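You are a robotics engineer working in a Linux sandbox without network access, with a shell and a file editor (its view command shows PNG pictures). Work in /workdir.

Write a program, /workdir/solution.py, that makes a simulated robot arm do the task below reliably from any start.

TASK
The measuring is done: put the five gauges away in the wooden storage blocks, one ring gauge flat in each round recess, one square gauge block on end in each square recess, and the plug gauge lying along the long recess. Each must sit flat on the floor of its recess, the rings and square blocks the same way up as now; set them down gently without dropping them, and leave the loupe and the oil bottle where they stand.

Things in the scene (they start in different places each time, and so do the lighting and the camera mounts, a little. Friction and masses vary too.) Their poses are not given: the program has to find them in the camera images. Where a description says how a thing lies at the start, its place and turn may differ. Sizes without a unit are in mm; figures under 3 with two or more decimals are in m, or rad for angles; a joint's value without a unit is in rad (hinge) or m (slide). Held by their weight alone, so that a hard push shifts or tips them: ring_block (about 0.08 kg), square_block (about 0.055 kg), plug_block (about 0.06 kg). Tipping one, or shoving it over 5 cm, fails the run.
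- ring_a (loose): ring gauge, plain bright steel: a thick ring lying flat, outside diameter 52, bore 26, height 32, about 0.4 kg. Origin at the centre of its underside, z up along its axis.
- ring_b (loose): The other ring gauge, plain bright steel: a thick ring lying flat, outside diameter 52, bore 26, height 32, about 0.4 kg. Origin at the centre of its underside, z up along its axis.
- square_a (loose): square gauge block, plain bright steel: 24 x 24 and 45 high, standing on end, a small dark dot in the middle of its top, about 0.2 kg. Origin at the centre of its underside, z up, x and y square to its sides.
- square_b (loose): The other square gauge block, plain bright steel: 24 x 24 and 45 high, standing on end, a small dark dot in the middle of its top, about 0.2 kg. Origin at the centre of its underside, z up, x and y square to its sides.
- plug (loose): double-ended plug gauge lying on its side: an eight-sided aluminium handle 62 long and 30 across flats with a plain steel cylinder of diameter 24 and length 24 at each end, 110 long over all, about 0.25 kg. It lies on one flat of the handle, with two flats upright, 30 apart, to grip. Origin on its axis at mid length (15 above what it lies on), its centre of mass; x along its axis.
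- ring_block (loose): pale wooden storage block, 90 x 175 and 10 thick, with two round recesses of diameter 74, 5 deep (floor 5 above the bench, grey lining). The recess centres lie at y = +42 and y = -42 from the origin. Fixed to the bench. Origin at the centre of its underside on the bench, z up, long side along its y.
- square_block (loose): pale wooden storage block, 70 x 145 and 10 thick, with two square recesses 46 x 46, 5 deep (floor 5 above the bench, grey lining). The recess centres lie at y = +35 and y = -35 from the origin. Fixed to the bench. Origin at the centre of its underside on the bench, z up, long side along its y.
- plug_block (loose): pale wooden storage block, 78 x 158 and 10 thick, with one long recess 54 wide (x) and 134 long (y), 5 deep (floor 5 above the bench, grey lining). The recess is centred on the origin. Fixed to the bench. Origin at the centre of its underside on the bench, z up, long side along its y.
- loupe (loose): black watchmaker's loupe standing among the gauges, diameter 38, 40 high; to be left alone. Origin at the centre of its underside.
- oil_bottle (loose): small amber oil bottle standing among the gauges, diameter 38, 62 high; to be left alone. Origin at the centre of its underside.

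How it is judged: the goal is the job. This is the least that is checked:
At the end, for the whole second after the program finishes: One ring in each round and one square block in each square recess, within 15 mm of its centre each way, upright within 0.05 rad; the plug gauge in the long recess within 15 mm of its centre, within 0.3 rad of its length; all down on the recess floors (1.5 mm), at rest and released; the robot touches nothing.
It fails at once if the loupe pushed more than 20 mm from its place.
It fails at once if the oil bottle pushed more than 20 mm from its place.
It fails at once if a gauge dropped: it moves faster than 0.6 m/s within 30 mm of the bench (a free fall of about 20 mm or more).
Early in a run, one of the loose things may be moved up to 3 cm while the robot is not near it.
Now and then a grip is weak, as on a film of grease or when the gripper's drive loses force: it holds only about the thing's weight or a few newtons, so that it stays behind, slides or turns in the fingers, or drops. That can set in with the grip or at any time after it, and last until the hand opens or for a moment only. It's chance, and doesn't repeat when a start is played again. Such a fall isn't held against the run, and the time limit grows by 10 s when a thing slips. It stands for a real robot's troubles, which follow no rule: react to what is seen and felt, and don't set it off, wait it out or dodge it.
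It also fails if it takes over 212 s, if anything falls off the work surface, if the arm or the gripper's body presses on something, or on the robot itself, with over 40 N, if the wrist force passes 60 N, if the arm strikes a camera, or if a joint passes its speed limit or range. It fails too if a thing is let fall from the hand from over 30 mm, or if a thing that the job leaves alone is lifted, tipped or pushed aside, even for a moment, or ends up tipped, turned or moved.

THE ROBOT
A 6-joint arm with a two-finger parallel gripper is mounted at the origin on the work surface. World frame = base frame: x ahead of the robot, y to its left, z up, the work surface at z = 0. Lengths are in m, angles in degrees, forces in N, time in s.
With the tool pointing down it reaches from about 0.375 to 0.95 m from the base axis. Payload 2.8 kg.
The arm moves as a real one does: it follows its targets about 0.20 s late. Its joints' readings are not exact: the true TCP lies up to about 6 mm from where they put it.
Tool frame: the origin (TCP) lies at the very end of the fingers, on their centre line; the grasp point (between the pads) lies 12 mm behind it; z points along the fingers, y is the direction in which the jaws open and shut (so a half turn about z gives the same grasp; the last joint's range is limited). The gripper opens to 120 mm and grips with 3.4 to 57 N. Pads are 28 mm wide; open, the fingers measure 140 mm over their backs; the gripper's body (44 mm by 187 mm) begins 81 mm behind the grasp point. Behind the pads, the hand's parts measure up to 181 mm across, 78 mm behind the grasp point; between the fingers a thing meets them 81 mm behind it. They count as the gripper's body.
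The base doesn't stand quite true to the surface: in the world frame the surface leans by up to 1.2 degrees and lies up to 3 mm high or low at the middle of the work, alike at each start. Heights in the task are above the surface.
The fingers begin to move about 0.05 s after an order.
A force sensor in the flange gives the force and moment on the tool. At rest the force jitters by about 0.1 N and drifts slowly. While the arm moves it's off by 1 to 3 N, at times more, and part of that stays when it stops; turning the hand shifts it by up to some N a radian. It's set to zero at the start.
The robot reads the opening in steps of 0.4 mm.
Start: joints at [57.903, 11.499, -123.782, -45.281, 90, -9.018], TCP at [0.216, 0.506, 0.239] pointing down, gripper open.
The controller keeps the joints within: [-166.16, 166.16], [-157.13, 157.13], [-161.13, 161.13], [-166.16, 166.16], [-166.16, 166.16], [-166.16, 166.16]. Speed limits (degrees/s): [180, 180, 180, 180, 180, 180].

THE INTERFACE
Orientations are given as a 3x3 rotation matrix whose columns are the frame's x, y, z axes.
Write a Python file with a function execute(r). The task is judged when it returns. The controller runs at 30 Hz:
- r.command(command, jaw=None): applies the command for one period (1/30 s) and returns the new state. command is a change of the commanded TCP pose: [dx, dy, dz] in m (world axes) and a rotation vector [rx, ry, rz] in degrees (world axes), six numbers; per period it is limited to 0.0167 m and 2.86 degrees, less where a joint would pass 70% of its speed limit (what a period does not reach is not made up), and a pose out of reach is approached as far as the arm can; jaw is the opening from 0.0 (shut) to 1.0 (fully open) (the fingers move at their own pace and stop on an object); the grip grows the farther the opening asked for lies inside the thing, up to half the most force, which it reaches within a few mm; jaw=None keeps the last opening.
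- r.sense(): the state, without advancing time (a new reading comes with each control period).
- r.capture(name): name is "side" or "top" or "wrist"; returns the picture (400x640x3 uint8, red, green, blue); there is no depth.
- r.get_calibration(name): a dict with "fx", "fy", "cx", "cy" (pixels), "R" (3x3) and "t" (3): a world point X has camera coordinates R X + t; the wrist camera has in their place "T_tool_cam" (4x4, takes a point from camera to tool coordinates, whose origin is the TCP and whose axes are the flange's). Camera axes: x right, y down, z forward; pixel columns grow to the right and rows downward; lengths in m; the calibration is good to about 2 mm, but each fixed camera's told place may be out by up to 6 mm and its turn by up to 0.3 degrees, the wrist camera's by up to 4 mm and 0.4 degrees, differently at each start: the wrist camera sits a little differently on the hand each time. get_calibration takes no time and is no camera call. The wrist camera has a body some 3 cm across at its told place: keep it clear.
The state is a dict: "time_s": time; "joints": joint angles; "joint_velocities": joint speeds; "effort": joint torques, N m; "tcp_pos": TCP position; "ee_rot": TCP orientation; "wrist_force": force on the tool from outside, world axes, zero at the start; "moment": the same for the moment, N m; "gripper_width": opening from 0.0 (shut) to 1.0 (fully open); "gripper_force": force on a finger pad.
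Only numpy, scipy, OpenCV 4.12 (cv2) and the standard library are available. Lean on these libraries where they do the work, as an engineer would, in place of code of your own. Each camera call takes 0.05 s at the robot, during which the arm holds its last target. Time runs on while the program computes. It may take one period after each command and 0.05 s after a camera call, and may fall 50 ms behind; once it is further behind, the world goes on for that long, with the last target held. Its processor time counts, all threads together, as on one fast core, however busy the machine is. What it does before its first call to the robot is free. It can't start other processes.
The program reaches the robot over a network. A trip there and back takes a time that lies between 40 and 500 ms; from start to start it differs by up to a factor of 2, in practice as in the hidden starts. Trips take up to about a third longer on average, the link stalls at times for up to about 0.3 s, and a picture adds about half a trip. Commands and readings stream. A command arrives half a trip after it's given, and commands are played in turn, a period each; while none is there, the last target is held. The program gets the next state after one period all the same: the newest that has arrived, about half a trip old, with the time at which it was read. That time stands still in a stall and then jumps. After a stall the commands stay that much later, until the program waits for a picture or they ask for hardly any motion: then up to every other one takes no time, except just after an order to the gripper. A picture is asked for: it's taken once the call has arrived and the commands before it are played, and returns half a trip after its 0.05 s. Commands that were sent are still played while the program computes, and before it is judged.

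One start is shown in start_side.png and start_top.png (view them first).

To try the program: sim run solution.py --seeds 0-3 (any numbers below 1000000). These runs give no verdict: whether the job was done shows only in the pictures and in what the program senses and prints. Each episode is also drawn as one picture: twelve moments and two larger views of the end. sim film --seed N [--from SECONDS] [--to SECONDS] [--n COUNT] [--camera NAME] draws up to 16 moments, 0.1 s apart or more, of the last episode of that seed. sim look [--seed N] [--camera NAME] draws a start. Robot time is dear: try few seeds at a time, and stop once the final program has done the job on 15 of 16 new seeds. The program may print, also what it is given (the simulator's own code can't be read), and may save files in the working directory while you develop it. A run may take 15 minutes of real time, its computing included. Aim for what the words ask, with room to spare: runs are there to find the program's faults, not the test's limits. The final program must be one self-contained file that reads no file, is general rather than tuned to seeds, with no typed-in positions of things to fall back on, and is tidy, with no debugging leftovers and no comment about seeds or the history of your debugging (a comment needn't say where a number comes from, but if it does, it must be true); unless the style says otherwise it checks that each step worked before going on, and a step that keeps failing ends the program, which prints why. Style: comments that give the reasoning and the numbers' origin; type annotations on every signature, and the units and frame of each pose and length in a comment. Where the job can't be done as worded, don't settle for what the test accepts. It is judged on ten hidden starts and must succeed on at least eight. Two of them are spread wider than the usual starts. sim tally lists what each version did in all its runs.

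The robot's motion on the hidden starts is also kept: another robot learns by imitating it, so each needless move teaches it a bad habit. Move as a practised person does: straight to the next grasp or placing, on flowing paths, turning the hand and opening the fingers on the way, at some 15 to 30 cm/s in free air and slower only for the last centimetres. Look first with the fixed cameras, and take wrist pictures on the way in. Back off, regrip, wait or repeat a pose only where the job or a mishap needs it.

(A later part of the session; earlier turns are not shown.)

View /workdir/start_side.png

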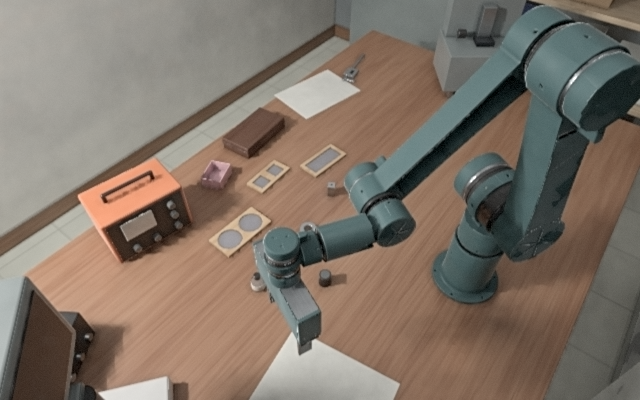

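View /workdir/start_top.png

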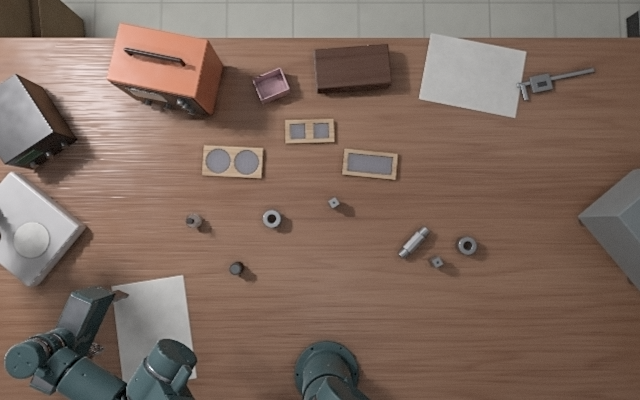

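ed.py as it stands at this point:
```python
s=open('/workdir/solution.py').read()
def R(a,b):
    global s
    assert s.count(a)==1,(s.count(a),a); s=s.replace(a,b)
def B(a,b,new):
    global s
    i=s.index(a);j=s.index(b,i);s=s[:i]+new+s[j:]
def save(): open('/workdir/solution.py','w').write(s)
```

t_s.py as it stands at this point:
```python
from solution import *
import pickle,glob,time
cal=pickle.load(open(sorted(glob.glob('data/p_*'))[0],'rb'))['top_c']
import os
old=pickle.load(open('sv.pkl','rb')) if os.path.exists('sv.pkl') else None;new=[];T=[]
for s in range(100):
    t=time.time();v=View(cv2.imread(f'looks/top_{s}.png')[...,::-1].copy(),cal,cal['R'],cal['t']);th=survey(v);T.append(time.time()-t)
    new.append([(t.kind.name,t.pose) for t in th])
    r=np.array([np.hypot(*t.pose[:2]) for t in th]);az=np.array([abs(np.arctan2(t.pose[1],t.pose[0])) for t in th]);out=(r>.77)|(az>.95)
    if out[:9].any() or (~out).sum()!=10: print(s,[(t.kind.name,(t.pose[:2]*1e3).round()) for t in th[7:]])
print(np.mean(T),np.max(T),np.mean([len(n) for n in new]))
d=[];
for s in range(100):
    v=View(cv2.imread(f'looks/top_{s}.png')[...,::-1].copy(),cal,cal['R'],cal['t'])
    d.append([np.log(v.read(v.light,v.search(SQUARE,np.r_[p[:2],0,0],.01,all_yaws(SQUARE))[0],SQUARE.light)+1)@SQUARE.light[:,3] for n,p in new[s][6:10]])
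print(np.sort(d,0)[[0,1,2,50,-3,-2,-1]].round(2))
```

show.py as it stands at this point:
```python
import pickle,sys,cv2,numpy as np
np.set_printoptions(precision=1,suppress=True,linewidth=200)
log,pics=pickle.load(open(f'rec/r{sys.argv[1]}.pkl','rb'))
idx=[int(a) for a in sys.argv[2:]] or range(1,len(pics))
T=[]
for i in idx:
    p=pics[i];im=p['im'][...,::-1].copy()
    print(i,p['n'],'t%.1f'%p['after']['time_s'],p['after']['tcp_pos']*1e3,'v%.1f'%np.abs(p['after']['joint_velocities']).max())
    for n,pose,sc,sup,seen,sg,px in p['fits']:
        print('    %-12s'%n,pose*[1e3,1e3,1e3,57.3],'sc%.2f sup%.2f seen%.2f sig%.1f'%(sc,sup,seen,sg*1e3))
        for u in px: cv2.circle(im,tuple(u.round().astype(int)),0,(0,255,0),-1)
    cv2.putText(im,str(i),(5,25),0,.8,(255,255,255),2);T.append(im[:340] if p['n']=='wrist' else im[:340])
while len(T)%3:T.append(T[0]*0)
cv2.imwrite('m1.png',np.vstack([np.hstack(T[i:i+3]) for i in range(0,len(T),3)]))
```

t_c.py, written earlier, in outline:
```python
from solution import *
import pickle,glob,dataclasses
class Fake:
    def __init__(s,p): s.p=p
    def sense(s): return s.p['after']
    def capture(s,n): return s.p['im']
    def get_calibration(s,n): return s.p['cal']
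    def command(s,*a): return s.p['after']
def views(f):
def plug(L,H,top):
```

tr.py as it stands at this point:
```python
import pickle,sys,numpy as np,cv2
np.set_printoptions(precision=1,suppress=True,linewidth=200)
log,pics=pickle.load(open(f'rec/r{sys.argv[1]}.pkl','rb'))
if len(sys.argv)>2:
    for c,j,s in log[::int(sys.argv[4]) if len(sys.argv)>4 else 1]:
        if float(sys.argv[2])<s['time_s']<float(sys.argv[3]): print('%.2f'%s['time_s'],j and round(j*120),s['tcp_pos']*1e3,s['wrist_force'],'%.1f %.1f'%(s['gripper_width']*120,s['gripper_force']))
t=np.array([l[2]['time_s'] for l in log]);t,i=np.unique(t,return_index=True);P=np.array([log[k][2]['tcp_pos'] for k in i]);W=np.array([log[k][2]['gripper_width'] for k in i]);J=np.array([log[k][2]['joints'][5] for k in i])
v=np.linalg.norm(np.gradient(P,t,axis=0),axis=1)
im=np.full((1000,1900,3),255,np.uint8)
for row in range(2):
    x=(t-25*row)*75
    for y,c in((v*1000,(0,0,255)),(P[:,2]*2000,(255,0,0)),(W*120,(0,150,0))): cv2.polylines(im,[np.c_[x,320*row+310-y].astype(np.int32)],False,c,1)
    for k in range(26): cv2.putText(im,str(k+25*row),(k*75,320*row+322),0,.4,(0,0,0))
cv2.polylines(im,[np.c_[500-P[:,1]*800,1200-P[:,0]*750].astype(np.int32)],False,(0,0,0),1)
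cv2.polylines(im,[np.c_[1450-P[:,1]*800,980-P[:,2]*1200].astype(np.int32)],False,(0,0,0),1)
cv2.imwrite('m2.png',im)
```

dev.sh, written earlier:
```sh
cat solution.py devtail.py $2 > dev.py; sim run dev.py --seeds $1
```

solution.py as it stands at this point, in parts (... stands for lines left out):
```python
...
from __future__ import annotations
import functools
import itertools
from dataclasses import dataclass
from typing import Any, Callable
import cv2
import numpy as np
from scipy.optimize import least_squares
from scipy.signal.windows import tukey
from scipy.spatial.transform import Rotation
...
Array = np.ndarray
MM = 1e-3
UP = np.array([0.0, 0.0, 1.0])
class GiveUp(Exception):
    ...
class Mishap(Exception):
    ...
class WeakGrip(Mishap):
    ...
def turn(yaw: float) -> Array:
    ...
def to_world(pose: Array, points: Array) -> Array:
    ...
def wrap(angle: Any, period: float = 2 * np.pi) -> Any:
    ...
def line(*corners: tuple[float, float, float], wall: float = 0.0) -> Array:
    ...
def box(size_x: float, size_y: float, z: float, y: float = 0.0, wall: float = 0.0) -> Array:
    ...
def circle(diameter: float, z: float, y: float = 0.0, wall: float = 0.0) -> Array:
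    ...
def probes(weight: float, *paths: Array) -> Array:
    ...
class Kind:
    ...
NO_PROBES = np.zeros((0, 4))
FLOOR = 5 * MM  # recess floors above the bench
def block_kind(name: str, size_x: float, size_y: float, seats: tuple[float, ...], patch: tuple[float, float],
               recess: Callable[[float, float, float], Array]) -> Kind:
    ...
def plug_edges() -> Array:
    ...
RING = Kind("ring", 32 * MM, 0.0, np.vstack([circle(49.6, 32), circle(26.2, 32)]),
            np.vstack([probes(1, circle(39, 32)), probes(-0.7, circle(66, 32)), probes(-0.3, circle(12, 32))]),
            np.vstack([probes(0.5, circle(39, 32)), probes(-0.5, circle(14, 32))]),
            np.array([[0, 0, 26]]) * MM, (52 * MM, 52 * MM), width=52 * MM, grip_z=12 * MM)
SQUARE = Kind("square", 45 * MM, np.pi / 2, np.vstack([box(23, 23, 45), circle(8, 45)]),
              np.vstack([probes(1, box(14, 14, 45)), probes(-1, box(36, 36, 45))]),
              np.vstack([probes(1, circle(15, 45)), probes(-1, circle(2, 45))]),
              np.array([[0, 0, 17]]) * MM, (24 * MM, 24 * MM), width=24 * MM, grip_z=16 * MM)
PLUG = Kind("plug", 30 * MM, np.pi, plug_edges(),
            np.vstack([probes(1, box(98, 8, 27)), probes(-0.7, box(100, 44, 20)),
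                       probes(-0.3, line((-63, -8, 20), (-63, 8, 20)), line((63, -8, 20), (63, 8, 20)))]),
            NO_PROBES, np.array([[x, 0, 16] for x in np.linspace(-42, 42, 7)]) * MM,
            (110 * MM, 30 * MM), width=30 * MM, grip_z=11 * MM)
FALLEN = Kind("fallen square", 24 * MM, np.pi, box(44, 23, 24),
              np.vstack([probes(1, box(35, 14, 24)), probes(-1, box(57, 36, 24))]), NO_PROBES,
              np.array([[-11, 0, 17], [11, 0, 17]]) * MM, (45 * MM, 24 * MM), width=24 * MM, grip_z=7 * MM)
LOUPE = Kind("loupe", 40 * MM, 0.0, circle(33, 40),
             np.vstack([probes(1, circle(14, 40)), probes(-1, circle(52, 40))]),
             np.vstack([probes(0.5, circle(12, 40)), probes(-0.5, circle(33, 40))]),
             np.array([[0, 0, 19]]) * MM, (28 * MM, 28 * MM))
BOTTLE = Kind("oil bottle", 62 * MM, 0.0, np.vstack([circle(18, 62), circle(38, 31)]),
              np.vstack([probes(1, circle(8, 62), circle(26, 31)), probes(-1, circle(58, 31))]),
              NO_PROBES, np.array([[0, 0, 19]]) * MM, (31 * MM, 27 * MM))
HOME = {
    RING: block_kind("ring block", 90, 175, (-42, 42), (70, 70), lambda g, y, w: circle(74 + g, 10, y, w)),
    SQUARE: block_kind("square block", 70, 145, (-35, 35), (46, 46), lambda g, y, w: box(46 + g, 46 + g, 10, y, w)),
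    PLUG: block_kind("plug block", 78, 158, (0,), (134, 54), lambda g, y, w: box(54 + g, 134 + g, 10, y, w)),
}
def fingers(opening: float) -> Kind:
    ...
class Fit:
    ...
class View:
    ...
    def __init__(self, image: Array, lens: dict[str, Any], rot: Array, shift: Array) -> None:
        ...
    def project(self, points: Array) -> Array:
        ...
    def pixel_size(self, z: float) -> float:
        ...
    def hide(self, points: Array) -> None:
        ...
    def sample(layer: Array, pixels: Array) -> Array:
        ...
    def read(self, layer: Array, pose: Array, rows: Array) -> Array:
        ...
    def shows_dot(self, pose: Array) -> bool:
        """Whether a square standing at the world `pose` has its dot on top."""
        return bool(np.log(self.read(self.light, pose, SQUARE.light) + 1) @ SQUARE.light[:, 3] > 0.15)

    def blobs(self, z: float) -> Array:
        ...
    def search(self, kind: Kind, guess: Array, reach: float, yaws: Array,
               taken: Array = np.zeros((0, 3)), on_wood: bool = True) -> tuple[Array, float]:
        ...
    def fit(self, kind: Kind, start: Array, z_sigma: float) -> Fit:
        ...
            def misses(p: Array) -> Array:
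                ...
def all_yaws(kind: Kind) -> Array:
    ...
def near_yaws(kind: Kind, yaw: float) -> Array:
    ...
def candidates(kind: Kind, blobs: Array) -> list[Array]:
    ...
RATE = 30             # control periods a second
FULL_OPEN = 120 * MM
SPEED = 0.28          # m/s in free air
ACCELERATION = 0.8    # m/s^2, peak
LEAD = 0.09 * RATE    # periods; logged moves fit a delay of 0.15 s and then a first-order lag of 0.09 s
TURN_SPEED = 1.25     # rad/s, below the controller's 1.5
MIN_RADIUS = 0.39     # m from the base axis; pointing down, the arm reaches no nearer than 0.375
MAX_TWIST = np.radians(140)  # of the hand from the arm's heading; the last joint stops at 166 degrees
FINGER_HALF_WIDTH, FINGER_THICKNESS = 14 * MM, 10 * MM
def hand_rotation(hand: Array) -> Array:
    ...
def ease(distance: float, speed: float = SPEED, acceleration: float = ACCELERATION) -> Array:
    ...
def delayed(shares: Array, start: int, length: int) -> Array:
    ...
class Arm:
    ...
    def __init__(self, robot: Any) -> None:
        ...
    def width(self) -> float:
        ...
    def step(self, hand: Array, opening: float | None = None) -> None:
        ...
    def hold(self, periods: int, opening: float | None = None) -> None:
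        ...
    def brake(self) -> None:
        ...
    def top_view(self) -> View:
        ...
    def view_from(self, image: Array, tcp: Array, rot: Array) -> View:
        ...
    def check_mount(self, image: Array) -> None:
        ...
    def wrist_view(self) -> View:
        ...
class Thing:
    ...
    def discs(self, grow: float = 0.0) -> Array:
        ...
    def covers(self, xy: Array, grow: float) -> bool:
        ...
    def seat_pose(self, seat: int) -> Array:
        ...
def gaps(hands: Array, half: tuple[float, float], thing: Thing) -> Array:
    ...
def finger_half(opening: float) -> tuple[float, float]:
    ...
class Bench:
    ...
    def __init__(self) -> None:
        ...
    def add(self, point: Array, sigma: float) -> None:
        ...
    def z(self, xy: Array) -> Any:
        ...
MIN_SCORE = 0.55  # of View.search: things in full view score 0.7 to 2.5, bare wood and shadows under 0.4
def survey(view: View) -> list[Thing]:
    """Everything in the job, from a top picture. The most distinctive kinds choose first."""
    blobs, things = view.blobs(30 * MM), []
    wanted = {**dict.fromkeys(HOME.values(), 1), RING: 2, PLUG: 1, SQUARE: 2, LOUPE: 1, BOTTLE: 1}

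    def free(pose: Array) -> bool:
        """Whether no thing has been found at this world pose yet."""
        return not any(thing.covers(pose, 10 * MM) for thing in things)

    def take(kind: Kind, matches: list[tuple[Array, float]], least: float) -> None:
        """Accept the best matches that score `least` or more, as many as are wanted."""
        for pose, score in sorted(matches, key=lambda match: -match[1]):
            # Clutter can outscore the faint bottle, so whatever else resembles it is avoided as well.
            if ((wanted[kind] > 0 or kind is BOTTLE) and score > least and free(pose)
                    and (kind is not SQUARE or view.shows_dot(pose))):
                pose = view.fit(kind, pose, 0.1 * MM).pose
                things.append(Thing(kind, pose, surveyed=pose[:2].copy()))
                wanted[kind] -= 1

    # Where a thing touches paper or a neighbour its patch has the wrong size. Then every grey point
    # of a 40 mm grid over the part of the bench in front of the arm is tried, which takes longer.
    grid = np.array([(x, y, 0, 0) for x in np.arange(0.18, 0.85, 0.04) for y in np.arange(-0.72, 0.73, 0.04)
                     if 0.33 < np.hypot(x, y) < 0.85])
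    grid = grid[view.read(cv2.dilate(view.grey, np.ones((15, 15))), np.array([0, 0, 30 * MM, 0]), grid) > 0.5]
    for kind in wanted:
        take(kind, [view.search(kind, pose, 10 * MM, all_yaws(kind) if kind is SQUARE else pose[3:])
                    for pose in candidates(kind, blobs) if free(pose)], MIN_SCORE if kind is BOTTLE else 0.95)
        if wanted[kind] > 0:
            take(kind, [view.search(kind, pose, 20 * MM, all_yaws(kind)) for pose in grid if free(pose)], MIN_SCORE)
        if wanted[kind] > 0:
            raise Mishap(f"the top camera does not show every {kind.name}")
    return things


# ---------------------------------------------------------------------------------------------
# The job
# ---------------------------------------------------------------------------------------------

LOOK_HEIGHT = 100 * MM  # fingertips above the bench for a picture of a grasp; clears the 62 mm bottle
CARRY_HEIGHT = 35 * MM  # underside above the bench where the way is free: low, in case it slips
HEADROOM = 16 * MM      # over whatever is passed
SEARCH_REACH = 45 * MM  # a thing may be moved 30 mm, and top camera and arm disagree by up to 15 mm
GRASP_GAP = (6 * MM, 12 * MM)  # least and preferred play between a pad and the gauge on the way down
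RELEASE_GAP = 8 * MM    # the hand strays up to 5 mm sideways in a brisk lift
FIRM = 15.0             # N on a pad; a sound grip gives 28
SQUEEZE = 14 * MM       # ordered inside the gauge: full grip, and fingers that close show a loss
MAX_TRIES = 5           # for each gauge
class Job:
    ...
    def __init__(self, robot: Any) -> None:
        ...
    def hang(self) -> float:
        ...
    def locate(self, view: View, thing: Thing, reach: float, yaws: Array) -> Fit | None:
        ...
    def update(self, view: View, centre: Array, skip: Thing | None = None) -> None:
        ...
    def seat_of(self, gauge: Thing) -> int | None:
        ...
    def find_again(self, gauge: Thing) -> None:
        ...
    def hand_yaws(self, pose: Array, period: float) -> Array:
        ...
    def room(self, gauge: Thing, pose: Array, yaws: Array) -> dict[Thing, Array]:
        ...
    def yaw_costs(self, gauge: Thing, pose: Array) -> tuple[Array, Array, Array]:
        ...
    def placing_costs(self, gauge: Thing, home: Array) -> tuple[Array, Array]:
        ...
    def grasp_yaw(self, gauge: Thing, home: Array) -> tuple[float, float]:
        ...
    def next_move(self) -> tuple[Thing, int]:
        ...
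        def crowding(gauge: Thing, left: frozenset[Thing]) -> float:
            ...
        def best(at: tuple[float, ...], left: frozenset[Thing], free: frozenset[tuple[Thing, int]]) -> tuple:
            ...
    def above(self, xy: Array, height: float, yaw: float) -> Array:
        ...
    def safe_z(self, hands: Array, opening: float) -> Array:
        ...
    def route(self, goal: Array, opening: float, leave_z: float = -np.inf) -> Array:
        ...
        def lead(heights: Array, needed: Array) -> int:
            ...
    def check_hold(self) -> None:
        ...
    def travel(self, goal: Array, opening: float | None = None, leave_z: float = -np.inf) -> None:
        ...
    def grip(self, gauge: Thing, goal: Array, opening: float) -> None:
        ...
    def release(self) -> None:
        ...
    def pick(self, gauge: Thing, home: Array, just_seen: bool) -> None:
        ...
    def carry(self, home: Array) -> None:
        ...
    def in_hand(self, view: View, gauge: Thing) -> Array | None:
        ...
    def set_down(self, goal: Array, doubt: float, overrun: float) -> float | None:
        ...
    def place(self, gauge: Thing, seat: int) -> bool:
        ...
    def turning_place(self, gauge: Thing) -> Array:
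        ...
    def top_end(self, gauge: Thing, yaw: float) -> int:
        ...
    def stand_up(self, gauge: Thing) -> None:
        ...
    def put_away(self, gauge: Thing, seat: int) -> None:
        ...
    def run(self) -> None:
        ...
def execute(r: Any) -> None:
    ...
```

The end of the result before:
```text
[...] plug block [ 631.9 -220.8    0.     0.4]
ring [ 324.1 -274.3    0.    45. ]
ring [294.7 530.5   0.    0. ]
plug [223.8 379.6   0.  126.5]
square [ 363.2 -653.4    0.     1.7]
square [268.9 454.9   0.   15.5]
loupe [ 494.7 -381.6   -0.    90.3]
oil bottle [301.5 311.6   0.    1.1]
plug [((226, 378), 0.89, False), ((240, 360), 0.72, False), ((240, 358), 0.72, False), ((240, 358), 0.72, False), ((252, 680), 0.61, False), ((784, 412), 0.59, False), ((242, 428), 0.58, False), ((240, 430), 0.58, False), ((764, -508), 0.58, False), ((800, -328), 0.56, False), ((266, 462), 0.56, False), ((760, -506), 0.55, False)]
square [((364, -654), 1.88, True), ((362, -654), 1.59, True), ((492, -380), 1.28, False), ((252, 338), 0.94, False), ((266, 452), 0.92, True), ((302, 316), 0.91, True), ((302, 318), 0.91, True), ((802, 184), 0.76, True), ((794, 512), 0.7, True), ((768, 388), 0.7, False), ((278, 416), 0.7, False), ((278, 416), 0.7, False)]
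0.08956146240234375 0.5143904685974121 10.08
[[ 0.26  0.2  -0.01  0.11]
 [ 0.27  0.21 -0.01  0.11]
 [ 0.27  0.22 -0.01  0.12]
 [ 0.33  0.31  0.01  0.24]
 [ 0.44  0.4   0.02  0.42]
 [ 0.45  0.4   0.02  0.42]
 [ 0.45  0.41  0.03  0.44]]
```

```bash
cd /workdir; python3 - <<'E'
from ed import *
B("    # Where a thing touches paper","        if wanted[kind] > 0:\n            raise",'''    for kind in wanted:
        # On wood the bottle scored 0.7 and up in trials, blocks and plug 1.0, the rest 1.35.
        least = MIN_SCORE if kind is BOTTLE else 0.9 if kind.seats or kind is PLUG else 1.25
        take(kind, [view.search(kind, pose, 10 * MM, all_yaws(kind) if kind is SQUARE else pose[3:])
                    for pose in candidates(kind, blobs) if free(pose)], least)
    # Where a thing touches paper or a neighbour its patch has the wrong size. Then every grey point
    # of a 40 mm grid over the bench in front of the arm is tried, which takes longer.
    grid = np.array([(x, y, 0, 0) for x in np.arange(0.18, 0.85, 0.04) for y in np.arange(-0.72, 0.73, 0.04)
                     if 0.33 < np.hypot(x, y) < 0.85])
    grid = grid[view.read(cv2.dilate(view.grey, np.ones((15, 15))), np.array([0, 0, 30 * MM, 0]), grid) > 0.5]
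    for kind in wanted:
        if wanted[kind] > 0:
            take(kind, [view.search(kind, pose, 20 * MM, all_yaws(kind)) for pose in grid if free(pose)], MIN_SCORE)
''')
R("    return things\n","    return sorted(things, key=lambda thing: not thing.kind.seats)\n")
R("@ SQUARE.light[:, 3] > 0.15","@ SQUARE.light[:, 3] > 0.12")
save()
E
python3 t_s.py; sh dev.sh 12 hook_paper.py
```

```text
0.08295210361480714 0.09530282020568848 10.08
[[ 0.26  0.2  -0.01  0.11]
 [ 0.27  0.21 -0.01  0.11]
 [ 0.27  0.22 -0.01  0.12]
 [ 0.33  0.31  0.01  0.24]
 [ 0.44  0.4   0.02  0.42]
 [ 0.45  0.4   0.02  0.42]
 [ 0.45  0.41  0.03  0.44]]
seed 12: ran (48.85 s, 0.93 s of it while the program computed)
  peaks (forces smoothed over 0.04 s; joint_speed as a share of its limit): {'wrist_N': 28.87, 'joint_speed': 0.34}
  printed:
    square [409.4 231.2  -3.3  13.2] w23.9 | touch 2.8 F21 t7.5
    ring   [ 426.8 -243.4   -3.7    0. ] w50.5 | touch 0.4 F11 t18.4
    plug   [415.1 489.4  -0.4  92.3] w29.9 | touch -0.7 F11 t25.4
    square [519.3 -43.5  -4.2  64.4] w23.9 | touch -4.7 F5 t36.3
    44.9 s: the ring is not where it was
    Stopped: the ring is not to be seen near where it was last.
    plane [0. 0. 0.] shifts [] [-2.3  2.9]
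    rec/r159690.pkl
seed 12 drawn, picture: /workdir/pics/film_29_12.png
1 run
```

```bash
cd /workdir; python3 show.py 159690 6 7 8 -1; cat > t_p2.py <<'E'
from t_c import *
log,pics=pickle.load(open('rec/r159690.pkl','rb'))
L=list(views('rec/r159690.pkl'))[-3:]
cv2.imwrite('m1.png',np.vstack([np.hstack([p['im'][...,::-1] for p,v,a in L]),np.hstack([np.dstack([np.uint8(v.grey*230)]*3) for p,v,a in L])]))
for p,v,a in L: print(v.search(RING,np.array([.293,.527,0,0]),.045,[0]))
E
python3 t_p2.py; python3 show.py 159690 4 > /dev/null;  python3 t_p2.py >/dev/null; python3 tr.py 159690 30 37 4
```

View /workdir/m1.png

```text
6 wrist t44.9 [233.9 601.6  95.8] v0.3
    fingers      [ 2.4  0.4  4.6 -0. ] sc0.31 sup0.90 seen1.00 sig0.5
7 wrist t45.7 [237.8 597.1  99.5] v0.3
8 wrist t47.3 [238.7 596.7 200.5] v0.2
    oil bottle   [297.  526.2   0.    0. ] sc0.74 sup0.62 seen0.80 sig6.9
    ring         [233.5 407.9  -3.6   0. ] sc0.49 sup0.40 seen0.89 sig7.4
    ring         [233.9 409.9  -0.4   0. ] sc-9.00 sup0.43 seen0.89 sig7.0
-1 wrist t47.3 [238.7 596.7 200.5] v0.2
    oil bottle   [297.  526.2   0.    0. ] sc0.74 sup0.62 seen0.80 sig6.9
    ring         [233.5 407.9  -3.6   0. ] sc0.49 sup0.40 seen0.89 sig7.4
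    ring         [233.9 409.9  -0.4   0. ] sc-9.00 sup0.43 seen0.89 sig7.0
[ -3.  -12.8   5.3] [ 0.5  0.4 -0.8 -0.2 -0.4 -0.3  0.9]
(array([0.3, 0.5, 0. , 0. ]), 0.3512047231197357)
(array([0.3, 0.5, 0. , 0. ]), 0.5769121646881104)
(array([0.3, 0.5, 0. , 0. ]), 1.8883930444717407)
30.03 None [518.  -44.9  37.9] [ 0.6  2.2 -0.2] 47.8 0.0
30.18 None [517.5 -44.8  19.9] [-1.   2.4 -0.2] 47.8 0.0
30.32 10 [518.1 -44.9  12.1] [ 0.   1.5 -0.3] 47.8 0.0
30.45 None [519.  -45.4  10.9] [-0.3  1.4  0.1] 47.8 0.0
30.57 None [519.3 -45.4  11.1] [-0.6  1.2  0.3] 44.9 0.0
30.72 None [519.3 -45.5  11.2] [-0.7  1.6  3.1] 23.9 28.5
30.85 None [519.3 -45.1  11.2] [-0.2  1.2  1. ] 23.9 28.5
30.98 None [519.4 -44.9  11.2] [-0.8  1.4  0.9] 23.9 28.5
31.12 None [519.1 -44.5  12.2] [-0.8  1.8 -3.1] 23.9 28.5
31.25 None [522.6 -45.4  27.3] [ 0.4  1.8 -1.9] 23.9 28.5
31.38 None [522.7 -45.7  47.5] [-0.7  2.5 -1.4] 23.9 28.5
31.42 None [522.4 -48.2  54.3] [ 0.3  2.7 -0.5] 23.9 28.5
31.64 None [514.  -85.2  72.8] [ 0.6  0.5 -1. ] 23.9 28.5
31.78 None [ 506.8 -108.9   72.5] [ 1.1  1.8 -1.7] 23.9 28.5
31.92 None [ 499.1 -139.6   72.4] [ 0.5 -0.2 -1.5] 23.9 28.5
32.05 None [ 487.9 -172.9   71.9] [-0.3  1.8 -0.9] 23.9 28.5
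32.17 None [ 479.5 -205.9   72.9] [-0.2  1.4 -1. ] 23.9 28.5
32.32 None [ 470.6 -244.2   74.2] [ 0.1  0.8 -1.7] 23.9 28.5
32.44 None [ 462.  -277.5   74. ] [ 0.1  2.3 -1.8] 23.9 28.5
32.58 None [ 453.  -313.1   74. ] [-0.1  2.  -2.4] 23.9 28.5
32.58 None [ 452.4 -315.4   74. ] [ 0.3  3.  -1.6] 23.9 28.5
32.82 None [ 436.5 -377.6   73.7] [ 1.   1.4 -1.5] 23.9 28.5
32.98 None [ 426.6 -416.3   73.7] [ 0.8  1.7 -1.8] 23.9 28.5
33.12 None [ 418.5 -447.7   73.3] [ 1.   2.6 -1.4] 23.9 28.5
33.26 None [ 409.2 -484.5   73.2] [ 0.8  1.9 -1.4] 23.9 28.5
33.38 None [ 400.8 -517.6   72.9] [-0.5  1.3 -1.4] 23.9 28.5
33.52 None [ 391.8 -553.1   72.7] [ 0.5  1.8 -2.8] 23.9 28.5
33.62 None [ 384.5 -582.    72.3] [ 1.   1.8 -2.1] 23.9 28.5
33.78 None [ 374.3 -622.6   67.5] [ 2.3 -0.8 -0.6] 23.9 28.5
33.92 None [ 367.3 -646.6   56.4] [ 0.6 -0.1 -1.3] 23.9 28.5
34.03 None [ 364.2 -655.1   49. ] [ 0.9  0.2 -2.4] 23.9 28.5
34.17 None [ 362.1 -658.9   46.6] [ 0.4  1.4 -2.1] 23.9 28.5
34.32 None [ 361.4 -660.1   45.1] [ 0.4  1.  -0.4] 23.9 28.5
34.44 None [ 360.1 -659.1   35.3] [ 0.8  1.1 -1.1] 23.9 28.5
34.58 None [ 359.7 -659.6   23.5] [ 0.4  1.1 -1.3] 23.9 28.5
34.68 None [ 359.7 -659.7   17.7] [ 0.8  1.3 -1.5] 23.9 28.5
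34.84 None [ 360.2 -660.7   15.1] [ 1.1  0.7 -0.8] 23.9 28.5
34.98 None [ 360.3 -661.    13.5] [ 0.4  0.7 -0.5] 23.9 28.5
35.12 None [ 360.2 -660.9   11.4] [ 0.8  0.5 -1.9] 23.9 28.5
35.25 None [ 360.2 -660.8   10.3] [ 1.4  0.3 -1.3] 23.9 28.5
35.38 None [ 360.3 -660.9    9.7] [ 0.6  1.  -1.7] 23.9 28.5
35.52 None [ 360.2 -660.9    9. ] [ 1.1  1.5 -1.4] 23.9 28.5
35.65 None [ 360.2 -660.9    8.5] [ 0.9  1.  -1.4] 23.9 28.5
35.78 None [ 360.2 -660.9    7.9] [ 0.9  1.1 -0.7] 23.9 28.5
35.92 None [ 360.3 -660.8    7.4] [ 0.9  0.9 -1.8] 23.9 28.5
36.04 None [ 360.4 -661.1    7.2] [0.5 1.5 0.6] 23.9 28.5
36.17 None [ 360.5 -661.5    7.2] [0.5 2.3 1.3] 23.9 28.5
36.32 None [ 360.7 -661.9    7.2] [0.4 3.3 4.4] 23.9 28.5
36.33 40 [ 360.7 -662.     7.2] [0.1 3.5 4.7] 23.9 28.5
36.58 None [ 360.7 -662.1    7.1] [0.3 3.3 6.6] 23.9 28.5
36.72 None [ 360.8 -662.1    7.1] [-0.3  3.2  6.2] 23.9 28.5
36.85 None [ 360.9 -661.8    6.9] [1.4 0.7 0.3] 25.8 0.0
36.97 None [ 360.5 -661.4    6.2] [0.6 1.2 0.4] 38.5 0.0
```

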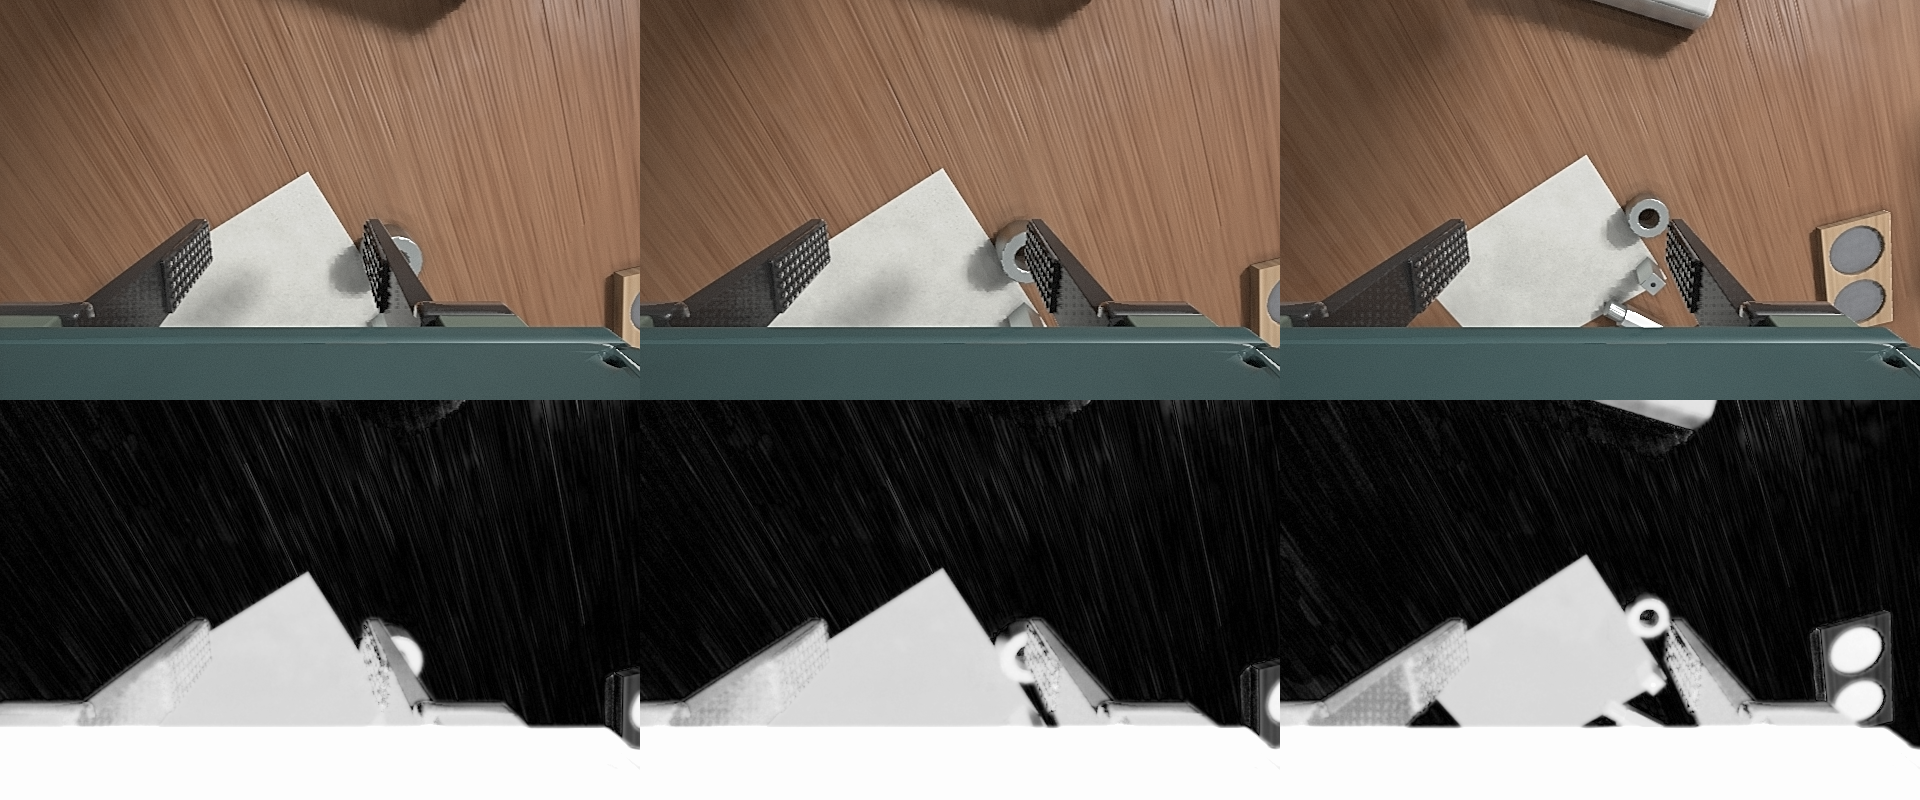

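```bash
cd /workdir; python3 - <<'E'
from ed import *
B("    for kind in wanted:\n        # On wood","\n\n# -----",'''    def by_patch(kind: Kind) -> None:
        """Try the grey patches of its size. In trials the bottle scored 0.7 or more, blocks and plug 1, the rest 1.3."""
        least = MIN_SCORE if kind is BOTTLE else 0.9 if kind.seats or kind is PLUG else 1.25
        take(kind, [view.search(kind, pose, 10 * MM, all_yaws(kind) if kind is SQUARE else pose[3:])
                    for pose in candidates(kind, blobs) if free(pose)], least)

    def by_grid(kind: Kind) -> None:
        """If it touches paper or a neighbour its patch misleads: try all that is grey in front of the arm."""
        if wanted[kind] > 0:
            grid = np.array([(x, y, 0, 0) for x in np.arange(0.18, 0.85, 0.04) for y in np.arange(-0.72, 0.73, 0.04)
                             if 0.33 < np.hypot(x, y) < 0.85])
            grey = view.read(cv2.dilate(view.grey, np.ones((15, 15))), np.array([0, 0, 30 * MM, 0]), grid) > 0.5
            take(kind, [view.search(kind, pose, 20 * MM, all_yaws(kind)) for pose in grid[grey] if free(pose)], MIN_SCORE)
        if wanted[kind] > 0:
            raise Mishap(f"the top camera does not show every {kind.name}")

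    # The three small kinds resemble each other, so each takes its clear matches before any takes a weak one.
    for group in [*([kind] for kind in (*HOME.values(), RING, PLUG)), [SQUARE, LOUPE, BOTTLE]]:
        for method, kind in itertools.product((by_patch, by_grid), group):
            method(kind)
    return things
''')
save()
E
python3 t_s.py | head -3; python3 - <<'E'
from solution import *
import pickle
for f in ('159690','148498'):
  log,pics=pickle.load(open(f'rec/r{f}.pkl','rb'))
  for p in [p for p in pics[1:] if p['n']=='top']:
    cal=p['cal'];print([(t.kind.name,*(t.pose[:2]*1e3).round().tolist()) for t in survey(View(p['im'],cal,cal['R'],cal['t']))[3:]])
E
```

```text
0.09947232007980347 0.11455488204956055 10.08
[[ 0.26  0.2  -0.01  0.11]
 [ 0.27  0.21 -0.01  0.11]
[('ring', 324.0, -274.0), ('ring', 295.0, 530.0), ('plug', 224.0, 379.0), ('square', 363.0, -654.0), ('loupe', 495.0, -382.0), ('oil bottle', 301.0, 312.0), ('square', 272.0, 458.0)]
[('ring', 324.0, -274.0), ('ring', 295.0, 530.0), ('plug', 224.0, 380.0), ('square', 363.0, -654.0), ('loupe', 494.0, -378.0), ('oil bottle', 301.0, 312.0), ('square', 246.0, 708.0)]
[('ring', 324.0, -274.0), ('ring', 295.0, 530.0), ('plug', 224.0, 380.0), ('square', 363.0, -653.0), ('loupe', 495.0, -382.0), ('oil bottle', 301.0, 312.0), ('square', 269.0, 455.0)]
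[('ring', 324.0, -274.0), ('ring', 295.0, 530.0), ('plug', 224.0, 380.0), ('square', 363.0, -653.0), ('loupe', 495.0, -382.0), ('oil bottle', 301.0, 312.0), ('square', 269.0, 455.0)]
```

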